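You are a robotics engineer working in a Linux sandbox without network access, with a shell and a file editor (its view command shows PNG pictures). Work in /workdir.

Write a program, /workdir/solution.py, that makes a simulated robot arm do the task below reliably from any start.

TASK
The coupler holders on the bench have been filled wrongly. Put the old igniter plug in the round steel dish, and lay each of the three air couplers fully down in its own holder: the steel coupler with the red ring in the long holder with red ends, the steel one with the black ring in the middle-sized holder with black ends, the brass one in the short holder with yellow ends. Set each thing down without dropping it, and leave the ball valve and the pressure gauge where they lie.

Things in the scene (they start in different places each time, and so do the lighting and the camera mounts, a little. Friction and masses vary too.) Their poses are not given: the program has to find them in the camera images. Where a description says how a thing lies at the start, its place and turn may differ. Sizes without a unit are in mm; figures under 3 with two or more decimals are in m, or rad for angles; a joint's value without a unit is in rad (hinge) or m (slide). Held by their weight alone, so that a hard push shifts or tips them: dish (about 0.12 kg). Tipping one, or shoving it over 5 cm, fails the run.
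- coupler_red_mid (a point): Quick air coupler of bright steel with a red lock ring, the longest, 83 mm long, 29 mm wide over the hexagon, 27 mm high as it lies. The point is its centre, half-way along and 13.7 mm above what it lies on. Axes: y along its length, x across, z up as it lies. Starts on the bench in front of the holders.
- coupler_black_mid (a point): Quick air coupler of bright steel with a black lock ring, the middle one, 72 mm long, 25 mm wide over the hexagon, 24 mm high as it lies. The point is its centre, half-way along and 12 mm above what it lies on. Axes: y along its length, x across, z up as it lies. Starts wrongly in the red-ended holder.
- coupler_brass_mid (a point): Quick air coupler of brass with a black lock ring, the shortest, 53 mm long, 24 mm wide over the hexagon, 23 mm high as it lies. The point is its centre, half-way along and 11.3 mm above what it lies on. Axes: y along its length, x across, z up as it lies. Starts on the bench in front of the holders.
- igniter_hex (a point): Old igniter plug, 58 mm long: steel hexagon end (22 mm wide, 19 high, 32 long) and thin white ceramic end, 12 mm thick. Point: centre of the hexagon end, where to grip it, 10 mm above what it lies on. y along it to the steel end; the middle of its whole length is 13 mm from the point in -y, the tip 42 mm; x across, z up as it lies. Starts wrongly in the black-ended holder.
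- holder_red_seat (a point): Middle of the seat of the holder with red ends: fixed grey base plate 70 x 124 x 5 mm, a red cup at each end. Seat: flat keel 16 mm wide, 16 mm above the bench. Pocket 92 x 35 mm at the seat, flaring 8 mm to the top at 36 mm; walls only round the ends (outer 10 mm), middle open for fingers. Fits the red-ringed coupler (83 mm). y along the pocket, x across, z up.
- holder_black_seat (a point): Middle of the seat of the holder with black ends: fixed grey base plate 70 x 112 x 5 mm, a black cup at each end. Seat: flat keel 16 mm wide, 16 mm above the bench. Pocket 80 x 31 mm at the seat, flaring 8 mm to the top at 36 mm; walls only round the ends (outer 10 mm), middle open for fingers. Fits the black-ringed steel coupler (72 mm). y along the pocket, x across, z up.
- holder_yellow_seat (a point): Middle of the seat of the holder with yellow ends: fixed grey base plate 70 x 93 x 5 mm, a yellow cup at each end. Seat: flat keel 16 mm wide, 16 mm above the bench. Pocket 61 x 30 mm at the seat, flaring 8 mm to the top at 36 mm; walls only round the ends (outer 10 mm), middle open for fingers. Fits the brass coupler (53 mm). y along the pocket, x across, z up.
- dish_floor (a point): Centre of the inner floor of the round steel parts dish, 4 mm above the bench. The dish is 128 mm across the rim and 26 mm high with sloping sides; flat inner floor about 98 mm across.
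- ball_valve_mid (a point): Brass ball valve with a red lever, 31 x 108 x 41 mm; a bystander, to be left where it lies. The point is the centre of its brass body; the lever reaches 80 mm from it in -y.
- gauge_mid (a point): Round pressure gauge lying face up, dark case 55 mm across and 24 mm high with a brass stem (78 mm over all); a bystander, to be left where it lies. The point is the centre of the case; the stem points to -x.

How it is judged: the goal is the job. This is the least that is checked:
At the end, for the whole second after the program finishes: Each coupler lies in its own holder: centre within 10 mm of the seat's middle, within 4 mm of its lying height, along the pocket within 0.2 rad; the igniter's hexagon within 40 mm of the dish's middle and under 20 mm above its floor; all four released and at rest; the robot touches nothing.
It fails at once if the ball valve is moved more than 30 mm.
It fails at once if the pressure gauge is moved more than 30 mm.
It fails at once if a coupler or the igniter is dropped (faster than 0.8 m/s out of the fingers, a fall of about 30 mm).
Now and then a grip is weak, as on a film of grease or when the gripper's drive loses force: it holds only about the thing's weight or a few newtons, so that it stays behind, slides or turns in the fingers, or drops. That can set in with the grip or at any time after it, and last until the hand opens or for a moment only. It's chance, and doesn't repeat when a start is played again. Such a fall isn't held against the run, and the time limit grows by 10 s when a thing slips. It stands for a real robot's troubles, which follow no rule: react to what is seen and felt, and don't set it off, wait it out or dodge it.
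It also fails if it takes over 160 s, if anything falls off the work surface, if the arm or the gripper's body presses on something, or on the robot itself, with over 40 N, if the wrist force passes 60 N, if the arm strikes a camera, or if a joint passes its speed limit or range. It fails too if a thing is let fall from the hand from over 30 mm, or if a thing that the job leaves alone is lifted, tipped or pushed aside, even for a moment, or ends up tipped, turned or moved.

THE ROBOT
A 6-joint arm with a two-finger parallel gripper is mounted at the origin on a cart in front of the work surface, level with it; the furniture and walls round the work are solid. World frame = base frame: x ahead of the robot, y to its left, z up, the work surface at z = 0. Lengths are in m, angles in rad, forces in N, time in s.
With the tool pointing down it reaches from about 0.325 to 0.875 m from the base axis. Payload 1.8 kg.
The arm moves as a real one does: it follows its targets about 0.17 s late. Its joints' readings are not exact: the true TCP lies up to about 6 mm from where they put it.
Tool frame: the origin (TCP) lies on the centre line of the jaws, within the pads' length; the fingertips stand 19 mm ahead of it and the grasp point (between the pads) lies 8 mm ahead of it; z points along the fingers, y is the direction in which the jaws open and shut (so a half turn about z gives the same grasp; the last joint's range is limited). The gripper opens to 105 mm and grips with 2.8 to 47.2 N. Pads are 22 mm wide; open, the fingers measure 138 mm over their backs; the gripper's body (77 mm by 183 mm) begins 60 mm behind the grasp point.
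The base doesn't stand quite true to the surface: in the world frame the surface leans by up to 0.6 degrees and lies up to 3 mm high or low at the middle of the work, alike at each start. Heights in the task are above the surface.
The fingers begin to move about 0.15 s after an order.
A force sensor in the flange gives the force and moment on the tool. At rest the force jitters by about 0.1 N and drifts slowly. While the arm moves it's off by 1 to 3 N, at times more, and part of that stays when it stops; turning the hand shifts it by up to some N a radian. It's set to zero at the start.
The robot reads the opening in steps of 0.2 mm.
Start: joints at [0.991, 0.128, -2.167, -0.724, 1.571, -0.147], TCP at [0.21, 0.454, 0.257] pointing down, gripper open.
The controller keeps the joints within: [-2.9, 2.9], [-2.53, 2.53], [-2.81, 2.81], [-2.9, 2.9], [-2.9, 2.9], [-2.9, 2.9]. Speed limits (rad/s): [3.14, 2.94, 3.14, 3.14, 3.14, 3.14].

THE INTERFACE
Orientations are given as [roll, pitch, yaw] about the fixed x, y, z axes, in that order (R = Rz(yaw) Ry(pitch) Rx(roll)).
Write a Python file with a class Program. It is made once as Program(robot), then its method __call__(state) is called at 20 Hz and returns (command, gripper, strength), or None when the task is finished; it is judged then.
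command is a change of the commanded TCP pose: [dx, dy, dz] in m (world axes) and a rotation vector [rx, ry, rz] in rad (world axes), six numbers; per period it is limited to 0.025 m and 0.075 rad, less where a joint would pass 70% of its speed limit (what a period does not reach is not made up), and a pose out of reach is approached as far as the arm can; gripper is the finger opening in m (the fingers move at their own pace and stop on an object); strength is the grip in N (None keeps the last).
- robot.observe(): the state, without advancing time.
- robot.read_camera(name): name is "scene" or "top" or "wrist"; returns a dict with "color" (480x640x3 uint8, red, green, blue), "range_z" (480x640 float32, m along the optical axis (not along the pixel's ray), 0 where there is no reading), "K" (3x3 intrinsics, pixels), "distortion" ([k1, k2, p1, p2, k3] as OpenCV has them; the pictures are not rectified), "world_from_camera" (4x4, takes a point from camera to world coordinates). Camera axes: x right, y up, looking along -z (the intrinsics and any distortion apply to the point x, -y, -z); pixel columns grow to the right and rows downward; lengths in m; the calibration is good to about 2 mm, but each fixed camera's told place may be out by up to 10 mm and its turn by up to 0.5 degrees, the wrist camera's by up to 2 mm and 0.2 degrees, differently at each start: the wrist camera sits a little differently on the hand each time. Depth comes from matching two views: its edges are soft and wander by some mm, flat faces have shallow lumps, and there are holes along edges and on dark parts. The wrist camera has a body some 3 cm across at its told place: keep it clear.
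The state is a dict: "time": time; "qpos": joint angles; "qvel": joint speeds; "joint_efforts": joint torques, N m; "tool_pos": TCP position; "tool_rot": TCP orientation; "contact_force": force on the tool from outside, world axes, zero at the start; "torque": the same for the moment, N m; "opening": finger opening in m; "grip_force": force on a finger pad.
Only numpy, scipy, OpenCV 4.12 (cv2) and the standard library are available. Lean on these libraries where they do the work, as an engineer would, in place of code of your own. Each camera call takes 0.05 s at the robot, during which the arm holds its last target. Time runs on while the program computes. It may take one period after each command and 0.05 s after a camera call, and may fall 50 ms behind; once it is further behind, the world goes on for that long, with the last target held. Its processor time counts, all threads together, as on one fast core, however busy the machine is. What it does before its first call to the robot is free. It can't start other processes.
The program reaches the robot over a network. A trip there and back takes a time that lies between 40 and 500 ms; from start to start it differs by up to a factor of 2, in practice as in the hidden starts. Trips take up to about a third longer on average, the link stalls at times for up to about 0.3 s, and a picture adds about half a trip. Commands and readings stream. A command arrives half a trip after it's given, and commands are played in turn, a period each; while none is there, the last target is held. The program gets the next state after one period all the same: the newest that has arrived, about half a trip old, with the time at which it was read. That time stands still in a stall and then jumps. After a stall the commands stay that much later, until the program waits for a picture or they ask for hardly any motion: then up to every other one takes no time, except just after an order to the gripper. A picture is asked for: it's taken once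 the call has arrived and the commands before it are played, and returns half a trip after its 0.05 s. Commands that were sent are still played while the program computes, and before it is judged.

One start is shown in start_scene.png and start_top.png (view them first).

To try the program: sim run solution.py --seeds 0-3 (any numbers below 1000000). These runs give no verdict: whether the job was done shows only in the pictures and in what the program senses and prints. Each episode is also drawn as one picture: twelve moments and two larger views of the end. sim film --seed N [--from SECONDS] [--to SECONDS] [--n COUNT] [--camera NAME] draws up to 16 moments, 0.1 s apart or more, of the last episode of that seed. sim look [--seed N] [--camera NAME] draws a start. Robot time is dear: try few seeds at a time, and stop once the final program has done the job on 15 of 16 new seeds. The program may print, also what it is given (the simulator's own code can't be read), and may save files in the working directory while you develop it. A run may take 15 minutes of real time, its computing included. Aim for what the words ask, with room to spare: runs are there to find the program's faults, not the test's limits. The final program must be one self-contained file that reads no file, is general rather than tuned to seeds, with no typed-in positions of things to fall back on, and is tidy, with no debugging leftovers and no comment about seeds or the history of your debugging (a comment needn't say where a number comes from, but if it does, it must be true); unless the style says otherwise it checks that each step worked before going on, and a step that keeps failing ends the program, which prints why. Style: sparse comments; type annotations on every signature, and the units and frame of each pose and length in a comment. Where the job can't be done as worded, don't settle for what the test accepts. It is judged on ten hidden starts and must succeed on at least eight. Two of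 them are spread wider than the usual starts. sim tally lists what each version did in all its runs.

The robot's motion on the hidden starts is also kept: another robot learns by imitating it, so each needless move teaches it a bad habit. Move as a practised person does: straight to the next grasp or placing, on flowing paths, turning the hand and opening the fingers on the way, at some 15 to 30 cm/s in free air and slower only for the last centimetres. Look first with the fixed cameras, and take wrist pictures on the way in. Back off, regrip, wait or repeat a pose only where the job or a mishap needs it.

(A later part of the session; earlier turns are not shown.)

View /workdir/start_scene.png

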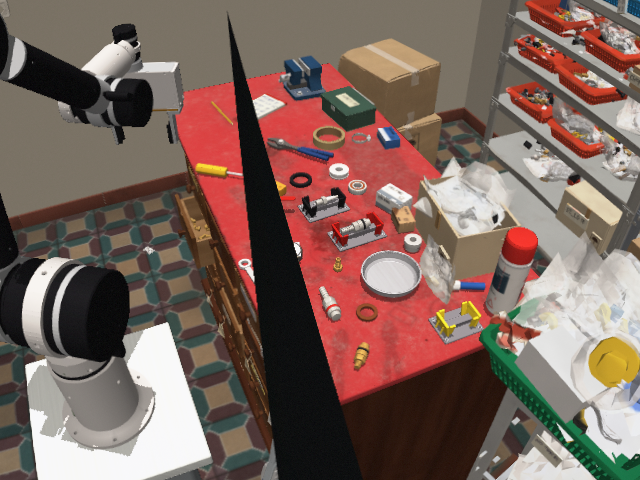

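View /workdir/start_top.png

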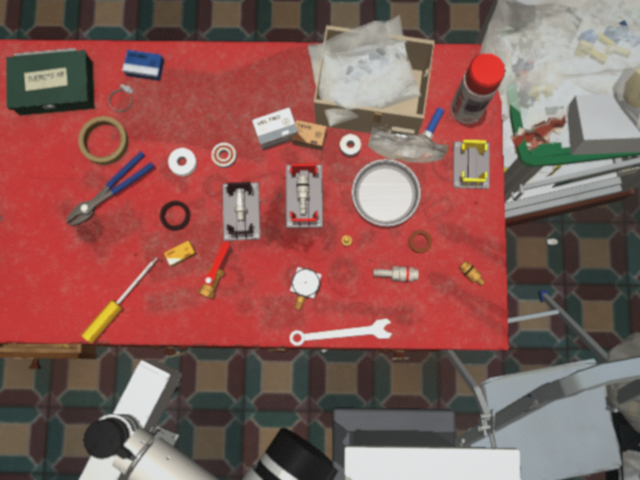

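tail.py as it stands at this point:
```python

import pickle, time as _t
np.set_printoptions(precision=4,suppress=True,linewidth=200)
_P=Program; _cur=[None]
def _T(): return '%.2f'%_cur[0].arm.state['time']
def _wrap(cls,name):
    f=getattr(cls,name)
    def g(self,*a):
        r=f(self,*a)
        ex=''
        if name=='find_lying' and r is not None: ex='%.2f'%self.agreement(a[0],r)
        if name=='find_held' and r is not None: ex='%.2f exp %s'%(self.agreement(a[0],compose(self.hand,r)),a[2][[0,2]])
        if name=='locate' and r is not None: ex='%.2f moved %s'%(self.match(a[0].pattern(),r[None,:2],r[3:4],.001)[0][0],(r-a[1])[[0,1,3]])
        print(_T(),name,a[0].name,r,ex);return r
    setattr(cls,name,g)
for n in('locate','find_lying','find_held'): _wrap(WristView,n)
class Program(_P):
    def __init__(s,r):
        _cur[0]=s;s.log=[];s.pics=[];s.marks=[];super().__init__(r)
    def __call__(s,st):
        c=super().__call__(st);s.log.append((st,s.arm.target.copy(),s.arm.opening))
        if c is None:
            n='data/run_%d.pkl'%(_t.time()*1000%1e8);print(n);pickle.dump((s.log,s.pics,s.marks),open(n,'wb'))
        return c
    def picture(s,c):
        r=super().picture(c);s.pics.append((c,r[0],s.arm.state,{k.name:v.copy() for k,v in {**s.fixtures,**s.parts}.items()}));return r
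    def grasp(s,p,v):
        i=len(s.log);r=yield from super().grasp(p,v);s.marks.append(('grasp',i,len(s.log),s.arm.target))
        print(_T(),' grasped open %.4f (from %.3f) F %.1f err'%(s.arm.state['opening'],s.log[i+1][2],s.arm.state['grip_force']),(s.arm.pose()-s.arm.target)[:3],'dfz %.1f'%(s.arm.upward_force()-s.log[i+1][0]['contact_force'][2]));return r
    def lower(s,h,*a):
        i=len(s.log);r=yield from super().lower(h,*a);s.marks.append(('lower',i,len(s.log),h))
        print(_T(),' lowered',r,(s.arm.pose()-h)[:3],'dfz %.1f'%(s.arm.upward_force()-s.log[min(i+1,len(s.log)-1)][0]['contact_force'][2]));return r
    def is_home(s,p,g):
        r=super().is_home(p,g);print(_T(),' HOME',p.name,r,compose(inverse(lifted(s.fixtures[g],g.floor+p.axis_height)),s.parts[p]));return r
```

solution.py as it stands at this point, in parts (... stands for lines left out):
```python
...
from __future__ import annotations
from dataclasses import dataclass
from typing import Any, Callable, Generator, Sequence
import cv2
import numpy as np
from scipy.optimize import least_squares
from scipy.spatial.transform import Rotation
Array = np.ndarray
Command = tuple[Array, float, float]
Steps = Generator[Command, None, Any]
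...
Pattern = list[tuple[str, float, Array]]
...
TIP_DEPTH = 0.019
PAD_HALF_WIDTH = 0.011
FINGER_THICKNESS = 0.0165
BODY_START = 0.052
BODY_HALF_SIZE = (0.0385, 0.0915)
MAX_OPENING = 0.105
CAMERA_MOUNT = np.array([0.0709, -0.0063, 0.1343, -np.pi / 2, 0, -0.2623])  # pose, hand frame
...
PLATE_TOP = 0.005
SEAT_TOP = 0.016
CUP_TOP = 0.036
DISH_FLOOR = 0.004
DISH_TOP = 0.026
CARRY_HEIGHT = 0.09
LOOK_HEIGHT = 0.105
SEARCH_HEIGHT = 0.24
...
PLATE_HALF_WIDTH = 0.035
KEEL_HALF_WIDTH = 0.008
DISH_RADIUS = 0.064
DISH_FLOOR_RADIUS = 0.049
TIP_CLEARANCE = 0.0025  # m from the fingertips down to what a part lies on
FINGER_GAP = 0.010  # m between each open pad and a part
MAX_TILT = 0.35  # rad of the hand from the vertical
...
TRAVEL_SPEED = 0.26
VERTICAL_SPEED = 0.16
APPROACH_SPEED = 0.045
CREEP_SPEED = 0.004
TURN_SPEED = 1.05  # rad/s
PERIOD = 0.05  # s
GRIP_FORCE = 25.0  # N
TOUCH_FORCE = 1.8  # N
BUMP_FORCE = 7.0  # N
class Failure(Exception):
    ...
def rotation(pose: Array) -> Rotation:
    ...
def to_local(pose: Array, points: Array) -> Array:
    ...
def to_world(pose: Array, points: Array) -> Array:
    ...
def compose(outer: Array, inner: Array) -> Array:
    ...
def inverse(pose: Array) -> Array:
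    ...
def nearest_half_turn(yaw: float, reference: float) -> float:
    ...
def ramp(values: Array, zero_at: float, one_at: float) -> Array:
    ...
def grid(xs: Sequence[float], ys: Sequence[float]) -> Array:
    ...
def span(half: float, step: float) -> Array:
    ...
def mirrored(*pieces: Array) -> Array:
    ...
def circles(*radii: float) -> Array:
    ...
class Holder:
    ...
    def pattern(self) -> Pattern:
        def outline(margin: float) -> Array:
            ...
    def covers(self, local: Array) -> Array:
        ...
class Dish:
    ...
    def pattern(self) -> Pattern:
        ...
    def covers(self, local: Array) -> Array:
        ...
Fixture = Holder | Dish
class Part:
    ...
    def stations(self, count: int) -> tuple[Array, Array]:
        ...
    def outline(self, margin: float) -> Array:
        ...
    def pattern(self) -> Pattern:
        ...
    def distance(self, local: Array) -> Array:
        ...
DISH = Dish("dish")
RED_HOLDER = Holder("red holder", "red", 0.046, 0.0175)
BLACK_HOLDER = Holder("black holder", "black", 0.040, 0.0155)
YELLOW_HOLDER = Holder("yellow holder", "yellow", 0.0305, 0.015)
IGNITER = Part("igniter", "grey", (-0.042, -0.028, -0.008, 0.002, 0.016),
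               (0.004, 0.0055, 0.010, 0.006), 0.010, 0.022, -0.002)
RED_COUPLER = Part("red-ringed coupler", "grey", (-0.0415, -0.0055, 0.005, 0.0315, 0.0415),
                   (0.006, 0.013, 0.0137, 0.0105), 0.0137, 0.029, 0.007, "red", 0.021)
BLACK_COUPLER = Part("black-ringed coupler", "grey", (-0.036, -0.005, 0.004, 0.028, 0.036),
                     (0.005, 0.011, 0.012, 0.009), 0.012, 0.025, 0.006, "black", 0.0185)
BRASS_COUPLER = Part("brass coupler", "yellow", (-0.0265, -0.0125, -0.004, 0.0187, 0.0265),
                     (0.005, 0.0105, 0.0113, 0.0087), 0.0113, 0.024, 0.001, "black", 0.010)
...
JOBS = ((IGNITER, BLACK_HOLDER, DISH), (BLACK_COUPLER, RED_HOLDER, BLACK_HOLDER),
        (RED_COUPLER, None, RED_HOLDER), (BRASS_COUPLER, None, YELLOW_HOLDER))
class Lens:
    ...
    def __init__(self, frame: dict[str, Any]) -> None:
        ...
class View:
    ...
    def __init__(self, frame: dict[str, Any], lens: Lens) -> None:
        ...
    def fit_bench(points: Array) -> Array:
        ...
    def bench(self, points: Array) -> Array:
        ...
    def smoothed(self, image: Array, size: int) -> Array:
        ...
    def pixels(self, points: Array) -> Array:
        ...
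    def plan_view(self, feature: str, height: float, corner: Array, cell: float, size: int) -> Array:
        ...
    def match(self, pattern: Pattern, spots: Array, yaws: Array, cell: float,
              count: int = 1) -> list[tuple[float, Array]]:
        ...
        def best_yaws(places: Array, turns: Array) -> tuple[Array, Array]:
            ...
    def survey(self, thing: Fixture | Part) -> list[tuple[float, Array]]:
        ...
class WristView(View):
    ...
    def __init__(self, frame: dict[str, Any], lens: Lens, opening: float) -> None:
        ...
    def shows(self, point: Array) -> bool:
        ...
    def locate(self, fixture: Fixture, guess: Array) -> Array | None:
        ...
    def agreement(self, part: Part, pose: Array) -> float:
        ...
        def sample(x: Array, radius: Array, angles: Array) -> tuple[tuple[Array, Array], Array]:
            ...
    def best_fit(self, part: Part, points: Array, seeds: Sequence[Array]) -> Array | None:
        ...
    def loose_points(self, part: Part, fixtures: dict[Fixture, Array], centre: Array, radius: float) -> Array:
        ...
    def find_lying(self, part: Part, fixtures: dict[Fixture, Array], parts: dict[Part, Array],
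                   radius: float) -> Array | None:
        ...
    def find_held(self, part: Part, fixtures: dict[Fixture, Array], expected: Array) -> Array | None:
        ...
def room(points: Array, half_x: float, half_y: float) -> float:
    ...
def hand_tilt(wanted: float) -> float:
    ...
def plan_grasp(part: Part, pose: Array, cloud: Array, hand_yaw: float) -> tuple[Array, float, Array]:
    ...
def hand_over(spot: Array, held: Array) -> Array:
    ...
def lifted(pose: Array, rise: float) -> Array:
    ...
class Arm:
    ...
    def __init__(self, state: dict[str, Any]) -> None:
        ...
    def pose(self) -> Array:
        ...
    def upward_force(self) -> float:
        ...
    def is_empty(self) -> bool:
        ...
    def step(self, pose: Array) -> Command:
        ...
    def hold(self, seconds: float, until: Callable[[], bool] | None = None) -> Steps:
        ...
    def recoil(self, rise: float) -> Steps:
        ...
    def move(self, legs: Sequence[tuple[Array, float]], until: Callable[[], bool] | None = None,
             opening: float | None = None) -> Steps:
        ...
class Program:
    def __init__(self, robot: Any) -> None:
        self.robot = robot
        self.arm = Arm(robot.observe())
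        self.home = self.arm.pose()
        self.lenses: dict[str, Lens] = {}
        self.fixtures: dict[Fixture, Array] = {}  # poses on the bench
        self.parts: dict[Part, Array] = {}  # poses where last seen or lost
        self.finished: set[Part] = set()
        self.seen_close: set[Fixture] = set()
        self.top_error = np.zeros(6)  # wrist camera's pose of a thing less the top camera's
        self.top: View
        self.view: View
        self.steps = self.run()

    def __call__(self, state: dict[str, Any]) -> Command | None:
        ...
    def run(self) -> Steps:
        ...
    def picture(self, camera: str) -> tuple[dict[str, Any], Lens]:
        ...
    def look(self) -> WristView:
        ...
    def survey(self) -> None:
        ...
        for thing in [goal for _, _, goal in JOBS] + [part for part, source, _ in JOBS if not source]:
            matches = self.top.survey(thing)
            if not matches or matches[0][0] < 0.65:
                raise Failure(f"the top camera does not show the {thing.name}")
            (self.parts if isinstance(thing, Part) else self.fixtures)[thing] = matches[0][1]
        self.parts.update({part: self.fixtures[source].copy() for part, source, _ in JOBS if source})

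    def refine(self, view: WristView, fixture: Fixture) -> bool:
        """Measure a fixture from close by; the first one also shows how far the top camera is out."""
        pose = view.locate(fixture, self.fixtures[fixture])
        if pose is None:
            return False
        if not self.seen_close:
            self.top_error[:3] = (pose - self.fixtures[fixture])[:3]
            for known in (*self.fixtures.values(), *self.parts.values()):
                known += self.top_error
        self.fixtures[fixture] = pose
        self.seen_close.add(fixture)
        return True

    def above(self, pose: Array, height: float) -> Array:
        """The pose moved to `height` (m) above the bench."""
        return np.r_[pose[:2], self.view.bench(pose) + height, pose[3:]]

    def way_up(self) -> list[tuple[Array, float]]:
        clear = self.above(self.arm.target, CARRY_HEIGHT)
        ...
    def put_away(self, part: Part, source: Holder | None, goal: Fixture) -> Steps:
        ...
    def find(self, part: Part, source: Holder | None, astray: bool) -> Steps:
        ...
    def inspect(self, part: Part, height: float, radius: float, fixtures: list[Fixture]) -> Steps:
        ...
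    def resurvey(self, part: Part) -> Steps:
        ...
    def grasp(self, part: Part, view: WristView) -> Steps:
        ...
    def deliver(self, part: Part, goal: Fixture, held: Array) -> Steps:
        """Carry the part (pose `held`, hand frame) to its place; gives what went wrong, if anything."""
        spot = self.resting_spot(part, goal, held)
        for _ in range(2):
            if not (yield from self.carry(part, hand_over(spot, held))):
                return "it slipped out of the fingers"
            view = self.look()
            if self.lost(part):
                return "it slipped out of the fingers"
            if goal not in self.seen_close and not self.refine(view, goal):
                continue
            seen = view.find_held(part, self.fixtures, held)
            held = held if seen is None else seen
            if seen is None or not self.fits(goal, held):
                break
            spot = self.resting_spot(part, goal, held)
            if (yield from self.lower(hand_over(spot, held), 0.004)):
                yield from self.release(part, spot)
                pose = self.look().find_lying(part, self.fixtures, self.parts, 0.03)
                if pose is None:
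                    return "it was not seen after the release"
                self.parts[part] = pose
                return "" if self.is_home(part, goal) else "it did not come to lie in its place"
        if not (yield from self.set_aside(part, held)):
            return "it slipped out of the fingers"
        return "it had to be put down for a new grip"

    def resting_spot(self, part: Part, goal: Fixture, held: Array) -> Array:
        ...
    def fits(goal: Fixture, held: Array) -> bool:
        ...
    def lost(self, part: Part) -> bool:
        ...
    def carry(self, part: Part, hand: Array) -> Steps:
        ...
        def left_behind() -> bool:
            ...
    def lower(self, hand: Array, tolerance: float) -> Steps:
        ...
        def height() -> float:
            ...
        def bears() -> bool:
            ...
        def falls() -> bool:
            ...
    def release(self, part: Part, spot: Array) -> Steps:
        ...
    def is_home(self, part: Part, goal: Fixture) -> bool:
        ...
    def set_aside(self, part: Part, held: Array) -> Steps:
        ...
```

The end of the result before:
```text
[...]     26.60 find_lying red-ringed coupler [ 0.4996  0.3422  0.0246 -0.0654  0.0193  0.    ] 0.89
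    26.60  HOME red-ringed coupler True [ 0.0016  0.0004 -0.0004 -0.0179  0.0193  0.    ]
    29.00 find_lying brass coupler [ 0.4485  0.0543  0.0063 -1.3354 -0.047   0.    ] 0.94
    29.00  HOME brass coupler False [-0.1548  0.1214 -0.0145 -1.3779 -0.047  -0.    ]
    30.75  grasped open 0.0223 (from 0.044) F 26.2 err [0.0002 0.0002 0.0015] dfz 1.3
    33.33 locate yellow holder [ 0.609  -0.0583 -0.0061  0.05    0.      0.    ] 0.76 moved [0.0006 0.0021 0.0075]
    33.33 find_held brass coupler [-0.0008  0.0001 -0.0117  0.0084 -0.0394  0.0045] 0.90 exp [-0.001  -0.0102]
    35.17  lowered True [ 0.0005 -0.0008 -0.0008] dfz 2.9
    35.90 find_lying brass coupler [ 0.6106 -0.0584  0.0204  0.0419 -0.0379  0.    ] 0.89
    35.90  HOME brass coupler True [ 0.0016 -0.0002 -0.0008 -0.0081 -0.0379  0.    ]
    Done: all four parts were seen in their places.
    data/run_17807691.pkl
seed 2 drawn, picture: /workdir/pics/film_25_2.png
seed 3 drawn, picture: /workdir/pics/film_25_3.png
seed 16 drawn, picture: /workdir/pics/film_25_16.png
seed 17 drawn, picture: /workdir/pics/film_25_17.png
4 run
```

```bash
cd /workdir; cat > ed.py <<'E'
s=open('solution.py').read()
def rep(a,b):
    global s
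    assert s.count(a)==1,(s.count(a),a)
    s=s.replace(a,b);open('solution.py','w').write(s)
def between(a,b,new):
    global s
    i=s.index(a);j=s.index(b,i);s=s[:i]+new+s[j:];open('solution.py','w').write(s)
E
python3 - <<'E'
from ed import *
rep("        self.seen_close: set[Fixture] = set()\n","        self.measured_from: dict[Fixture, float] = {}  # the hand's level distance at the time, m\n")
between("    def refine(","    def above(",'''    def refine(self, view: WristView, fixture: Fixture) -> None:
        """Measure a fixture from nearer than before; the first also shows how far the top camera is out."""
        distance = np.linalg.norm((view.hand - self.fixtures[fixture])[:2])
        if fixture is not DISH and distance > self.measured_from.get(fixture, np.inf) - 0.035:
            return
        pose = view.locate(fixture, self.fixtures[fixture])
        if pose is None:
            return
        if not self.measured_from:
            self.top_error[:3] = (pose - self.fixtures[fixture])[:3]
            for known in (*self.fixtures.values(), *self.parts.values()):
                known += self.top_error
        self.fixtures[fixture] = pose
        self.measured_from[fixture] = distance

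''')
rep('''            if goal not in self.seen_close and not self.refine(view, goal):
''','''            self.refine(view, goal)
            if goal not in self.measured_from:
''')
t=open('tail.py').read()
t=t.replace("r=super().is_home(p,g);print(","r=super().is_home(p,g);(r or np.linalg.norm((s.parts[p]-s.fixtures[g])[:2])<.05) and print(")
open('tail.py','w').write(t)
E
cat > inject.py <<'E'

_Q=Program
class Program(_Q):
    def __init__(s,r):
        s.inj=None;s.kick=0;s.done=set();s.rng=np.random.default_rng();super().__init__(r)
    def deliver(s,p,g,h):
        if p not in s.done:
            s.done.add(p);d=np.linalg.norm((s.fixtures[g]-s.arm.target)[:2]);m=s.rng.choice(['mid','mid','near','down'])
            s.inj=(m,g,{'mid':s.rng.uniform(.05,max(d-.01,.06)),'near':s.rng.uniform(.014,.04),'down':s.rng.uniform(.06,.075)}[m],p)
        return (yield from super().deliver(p,g,h))
    def __call__(s,st):
        c=super().__call__(st)
        if c is None: return c
        if s.inj and s.arm.opening==0:
            m,g,v,p=s.inj;d=np.linalg.norm((s.fixtures[g]-s.arm.target)[:2])
            if (d<.02 and s.arm.target[2]<v) if m=='down' else d<v:
                print(_T(),'INJECT',m,round(v,3),p.name);s.kick=5;s.w=p.width+.002;s.inj=None
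        if s.kick: s.kick-=1;return c[0],s.w,c[2]
        return c
E
cat solution.py tail.py inject.py > drop.py; sim run drop.py --seeds 4-6 | grep -v locate | tee o.txt
```

```text
seed 4: ran (19.48 s, 0.98 s of it while the program computed)
  peaks (forces smoothed over 0.04 s; joint_speed as a share of its limit): {'wrist_N': 6.07, 'joint_speed': 0.15}
  printed:
    3.41 find_lying igniter [ 0.5529  0.2473  0.0162  2.9897 -0.0455  0.    ] 0.95
    5.34  grasped open 0.0203 (from 0.042) F 25.0 err [0.0007 0.0004 0.0017] dfz 0.8
    6.49 INJECT near 0.018 igniter
    7.29 find_held igniter [-0.0026 -0.0018 -0.0516  3.1371 -0.0171 -0.0005] 0.91 exp [-0.002  -0.0114]
    7.99  lowered False [-0.0021 -0.0012  0.0238] dfz 0.3
    igniter: it slipped out of the fingers.
    8.96 find_lying igniter [ 0.6148  0.1167  0.0035  3.062  -0.0136  0.    ] 0.92
    8.96  HOME igniter True [-0.0133  0.0284  0.     -3.1236 -0.0136  0.    ]
    10.62 find_lying black-ringed coupler [ 0.6293 -0.0772  0.0164 -0.1718 -0.0122  0.    ] 0.96
    12.41  grasped open 0.0231 (from 0.045) F 25.0 err [0.0005 0.0002 0.0014] dfz 1.4
    13.74 INJECT mid 0.127 black-ringed coupler
    black-ringed coupler: it slipped out of the fingers.
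    16.02 find_lying black-ringed coupler [ 0.5662  0.1974  0.0008 -0.2873 -0.0442  0.    ] 0.94
    17.24 find_lying black-ringed coupler [ 0.5656  0.198   0.001  -0.2872 -0.0397  0.    ] 0.94
    17.24  HOME black-ringed coupler False [ 0.017  -0.0466 -0.0172 -0.1276 -0.0397  0.    ]
    Stopped: there is no room for the fingers round the black-ringed coupler.
    data/run_17942287.pkl
seed 5: ran (62.22 s, 1.18 s of it while the program computed)
  peaks (forces smoothed over 0.04 s; joint_speed as a share of its limit): {'wrist_N': 15.31, 'joint_speed': 0.38}
  printed:
    3.92 find_lying igniter [ 0.6223  0.1232  0.0166  2.94   -0.0454  0.    ] 0.90
    5.69  grasped open 0.0203 (from 0.042) F 25.0 err [0.0005 0.0004 0.0014] dfz 1.1
    7.55 find_held igniter [-0.0022 -0.0006 -0.0127  3.1374 -0.0436  0.0006] 0.91 exp [-0.002  -0.0114]
    7.86 INJECT down 0.069 igniter
    8.51  lowered False [-0.0011 -0.0006  0.0374] dfz 1.0
    igniter: it slipped out of the fingers.
    9.80 find_lying igniter [ 0.5977  0.2938  0.0047  2.9627 -0.0646  0.    ] 0.85
    9.80  HOME igniter True [-0.0126  0.0036  0.      2.8977 -0.0646  0.    ]
    11.54 find_lying black-ringed coupler [ 0.4644  0.4312  0.0192 -0.1103 -0.0181  0.    ] 0.94
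    13.30  grasped open 0.0231 (from 0.045) F 25.0 err [0.0005 0.0005 0.0014] dfz 0.4
    15.83 find_held black-ringed coupler [-0.0066 -0.0007 -0.0106  0.0023 -0.0148 -0.0004] 0.92 exp [-0.006  -0.0096]
    16.24 INJECT down 0.06 black-ringed coupler
    16.82  lowered False [-0.0007 -0.0006  0.0215] dfz 1.3
    17.77 find_held black-ringed coupler [-0.0082 -0.0005 -0.0251 -0.0134  0.0058 -0.0005] 0.94 exp [-0.0066 -0.0106]
    19.32  lowered True [-0.0002  0.0001 -0.0001] dfz 3.6
    20.15 find_lying black-ringed coupler [ 0.6255  0.1234  0.0181 -0.2217 -0.0473  0.    ] 0.94
    20.15  HOME black-ringed coupler True [ 0.0006  0.0015 -0.0005  0.0129 -0.0473  0.    ]
    22.22 find_lying red-ringed coupler [ 0.4377 -0.0366  0.0056 -0.3787  0.018   0.    ] 0.93
    23.93  grasped open 0.0267 (from 0.049) F 25.0 err [0.0003 0.0004 0.0015] dfz 0.6
    26.23 INJECT near 0.032 red-ringed coupler
    27.02 find_held red-ringed coupler None 
    red-ringed coupler: it slipped out of the fingers.
    28.19 find_lying red-ringed coupler [ 0.4505  0.3572  0.0042  2.699  -0.0616  0.    ] 0.97
    29.43 find_lying red-ringed coupler [ 0.4512  0.3567  0.0043  2.7048 -0.059   0.    ] 0.96
    31.09  grasped open 0.0382 (from 0.039) F 2.5 err [0.0005 0.0001 0.0017] dfz 4.9
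    32.77 find_held red-ringed coupler [-0.0018 -0.0007 -0.009   3.1226 -0.05    0.0059] 1.00 exp [-0.002  -0.0077]
    34.75  lowered True [ 0.0003  0.0007 -0.0012] dfz 4.7
    35.61 find_lying red-ringed coupler [ 0.4603  0.4303  0.0205  3.0279 -0.0509  0.    ] 0.99
    35.61  HOME red-ringed coupler True [ 0.0005  0.0015 -0.0011  3.1325 -0.0509  0.    ]
    37.88 find_lying brass coupler [ 0.4035  0.309   0.0035  0.8587 -0.0425  0.    ] 0.91
    39.62  grasped open 0.0223 (from 0.044) F 25.0 err [0.0004 0.0005 0.0014] dfz 1.3
    41.39 INJECT mid 0.118 brass coupler
    brass coupler: it slipped out of the fingers.
    43.42 find_lying brass coupler [ 0.5656 -0.0261  0.0023 -0.1462  0.0025  0.    ] 0.95
    44.51 find_lying brass coupler [ 0.5641 -0.0259  0.0022 -0.1293  0.0039  0.    ] 0.95
    44.51  HOME brass coupler False [-0.0145  0.0448 -0.0159 -0.0048  0.0039  0.    ]
    46.31  grasped open 0.0221 (from 0.039) F 24.9 err [0.0006 0.0004 0.0016] dfz 1.1
    48.46 find_held brass coupler [-0.0128 -0.0005 -0.0256 -0.0129  0.0204  0.0006] 0.89 exp [-0.01   -0.0142]
    51.63  lowered True [-0.0001  0.0002  0.0001] dfz 5.9
    brass coupler: it had to be put down for a new grip.
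    53.43 find_lying brass coupler [ 0.434   0.041   0.0038 -0.1172  0.0055  0.    ] 0.91
    55.35  grasped open 0.0219 (from 0.044) F 24.9 err [0.0007 0.0004 0.0017] dfz 1.1
    57.38 find_held brass coupler [-0.0018 -0.0005 -0.0115 -0.0036  0.0092  0.0013] 0.88 exp [-0.001  -0.0102]
    58.98  lowered True [ 0.0001 -0.0001  0.0003] dfz 5.5
    59.88 find_lying brass coupler [ 0.5743 -0.0726  0.0185 -0.1358  0.0061  0.    ] 0.87
    59.88  HOME brass coupler True [ 0.0013 -0.0002  0.0004 -0.0113  0.0061  0.    ]
    Done: all four parts were seen in their places.
    data/run_17995187.pkl
seed 6: ran (62.06 s, 1.75 s of it while the program computed)
  peaks (forces smoothed over 0.04 s; joint_speed as a share of its limit): {'wrist_N': 14.11, 'joint_speed': 0.27}
  printed:
    3.81 find_lying igniter [ 0.6398  0.1416  0.0197  3.0671 -0.0489  0.    ] 0.93
    5.54  grasped open 0.0207 (from 0.042) F 25.3 err [ 0.0006 -0.0002  0.0014] dfz 1.5
    7.37 find_held igniter [-0.0038 -0.001  -0.0127 -3.1087 -0.0409 -0.0003] 0.89 exp [-0.002  -0.0114]
    7.88 INJECT down 0.064 igniter
    8.35  lowered False [-0.0015 -0.0014  0.0337] dfz 1.1
    igniter: it slipped out of the fingers.
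    9.70 find_lying igniter [ 0.6362 -0.0303  0.0077 -3.0284 -0.0283  0.    ] 0.94
    9.70  HOME igniter True [-0.0107  0.017   0.0001 -2.9134 -0.0283  0.    ]
    11.83 find_lying black-ringed coupler [ 0.5986  0.2755  0.0215 -0.0544 -0.0164  0.    ] 0.94
    13.60  grasped open 0.0231 (from 0.045) F 25.0 err [0.0005 0.0006 0.0015] dfz 0.9
    14.28 INJECT mid 0.09 black-ringed coupler
    black-ringed coupler: it slipped out of the fingers.
    16.25 find_lying black-ringed coupler [0.6185 0.1948 0.0069 0.1189 0.0675 0.    ] 0.83
    17.41 find_lying black-ringed coupler [ 0.6131  0.1972  0.005  -0.0494 -0.0439  0.    ] 0.95
    19.23  grasped open 0.0233 (from 0.039) F 25.1 err [0.0004 0.0009 0.0016] dfz 0.7
    20.75 find_held black-ringed coupler [-0.0244 -0.0007 -0.0212 -0.0096 -0.0051 -0.0002] 0.89 exp [-0.024  -0.0146]
    23.61  lowered True [-0.0006 -0.0004 -0.0004] dfz 2.7
    black-ringed coupler: it had to be put down for a new grip.
    25.36 find_lying black-ringed coupler [ 0.5528  0.0583  0.0056 -0.1165 -0.0429  0.    ] 0.94
    27.12  grasped open 0.0235 (from 0.045) F 25.0 err [0.0005 0.0007 0.0016] dfz 0.3
    28.83 find_held black-ringed coupler [-0.022  -0.0006 -0.0123 -0.0038 -0.0582 -0.0017] 0.86 exp [-0.021  -0.0104]
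    32.42  lowered True [ 0.0003 -0.0002 -0.0014] dfz 4.1
    black-ringed coupler: it had to be put down for a new grip.
    34.24 find_lying black-ringed coupler [ 0.551   0.0642  0.0056 -0.0928 -0.0437  0.    ] 0.94
    36.04  grasped open 0.0233 (from 0.045) F 25.0 err [0.0005 0.0009 0.0015] dfz 0.4
    37.85 find_held black-ringed coupler [-0.0246 -0.0009 -0.0123  0.0014 -0.057  -0.0007] 0.86 exp [-0.024  -0.0105]
    41.45  lowered True [ 0.0004 -0.0005 -0.0014] dfz 3.1
    black-ringed coupler: it had to be put down for a new grip.
    43.23 find_lying black-ringed coupler [ 0.5533  0.0594  0.0055 -0.0824 -0.0429  0.    ] 0.95
    45.08  grasped open 0.0235 (from 0.045) F 25.0 err [0.0004 0.0025 0.0016] dfz 0.8
    46.83 find_held black-ringed coupler [-0.0215 -0.0005 -0.0142 -0.0158 -0.1538 -0.0015] 0.84 exp [-0.021  -0.0104]
    50.17  lowered True [-0.0018 -0.0014 -0.0006] dfz 9.4
    black-ringed coupler: it had to be put down for a new grip.
    52.08 find_lying black-ringed coupler [ 0.5489  0.0629  0.0056 -0.111  -0.0412  0.    ] 0.94
    53.92  grasped open 0.0237 (from 0.040) F 24.8 err [0.0003 0.0022 0.0015] dfz 0.3
    55.61 find_held black-ringed coupler [-0.0251 -0.0023 -0.0125  0.0788 -0.0718 -0.0004] 0.85 exp [-0.024  -0.0105]
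    59.28  lowered True [ 0.0005 -0.0016 -0.0017] dfz 3.4
    black-ringed coupler: it had to be put down for a new grip.
    Stopped: the black-ringed coupler could not be put in the black holder; last time it had to be put down for a new grip.
    data/run_17992294.pkl
seed 4 drawn, picture: /workdir/pics/film_28_4.png
seed 5 drawn, picture: /workdir/pics/film_28_5.png
seed 6 drawn, picture: /workdir/pics/film_28_6.png
3 run
```

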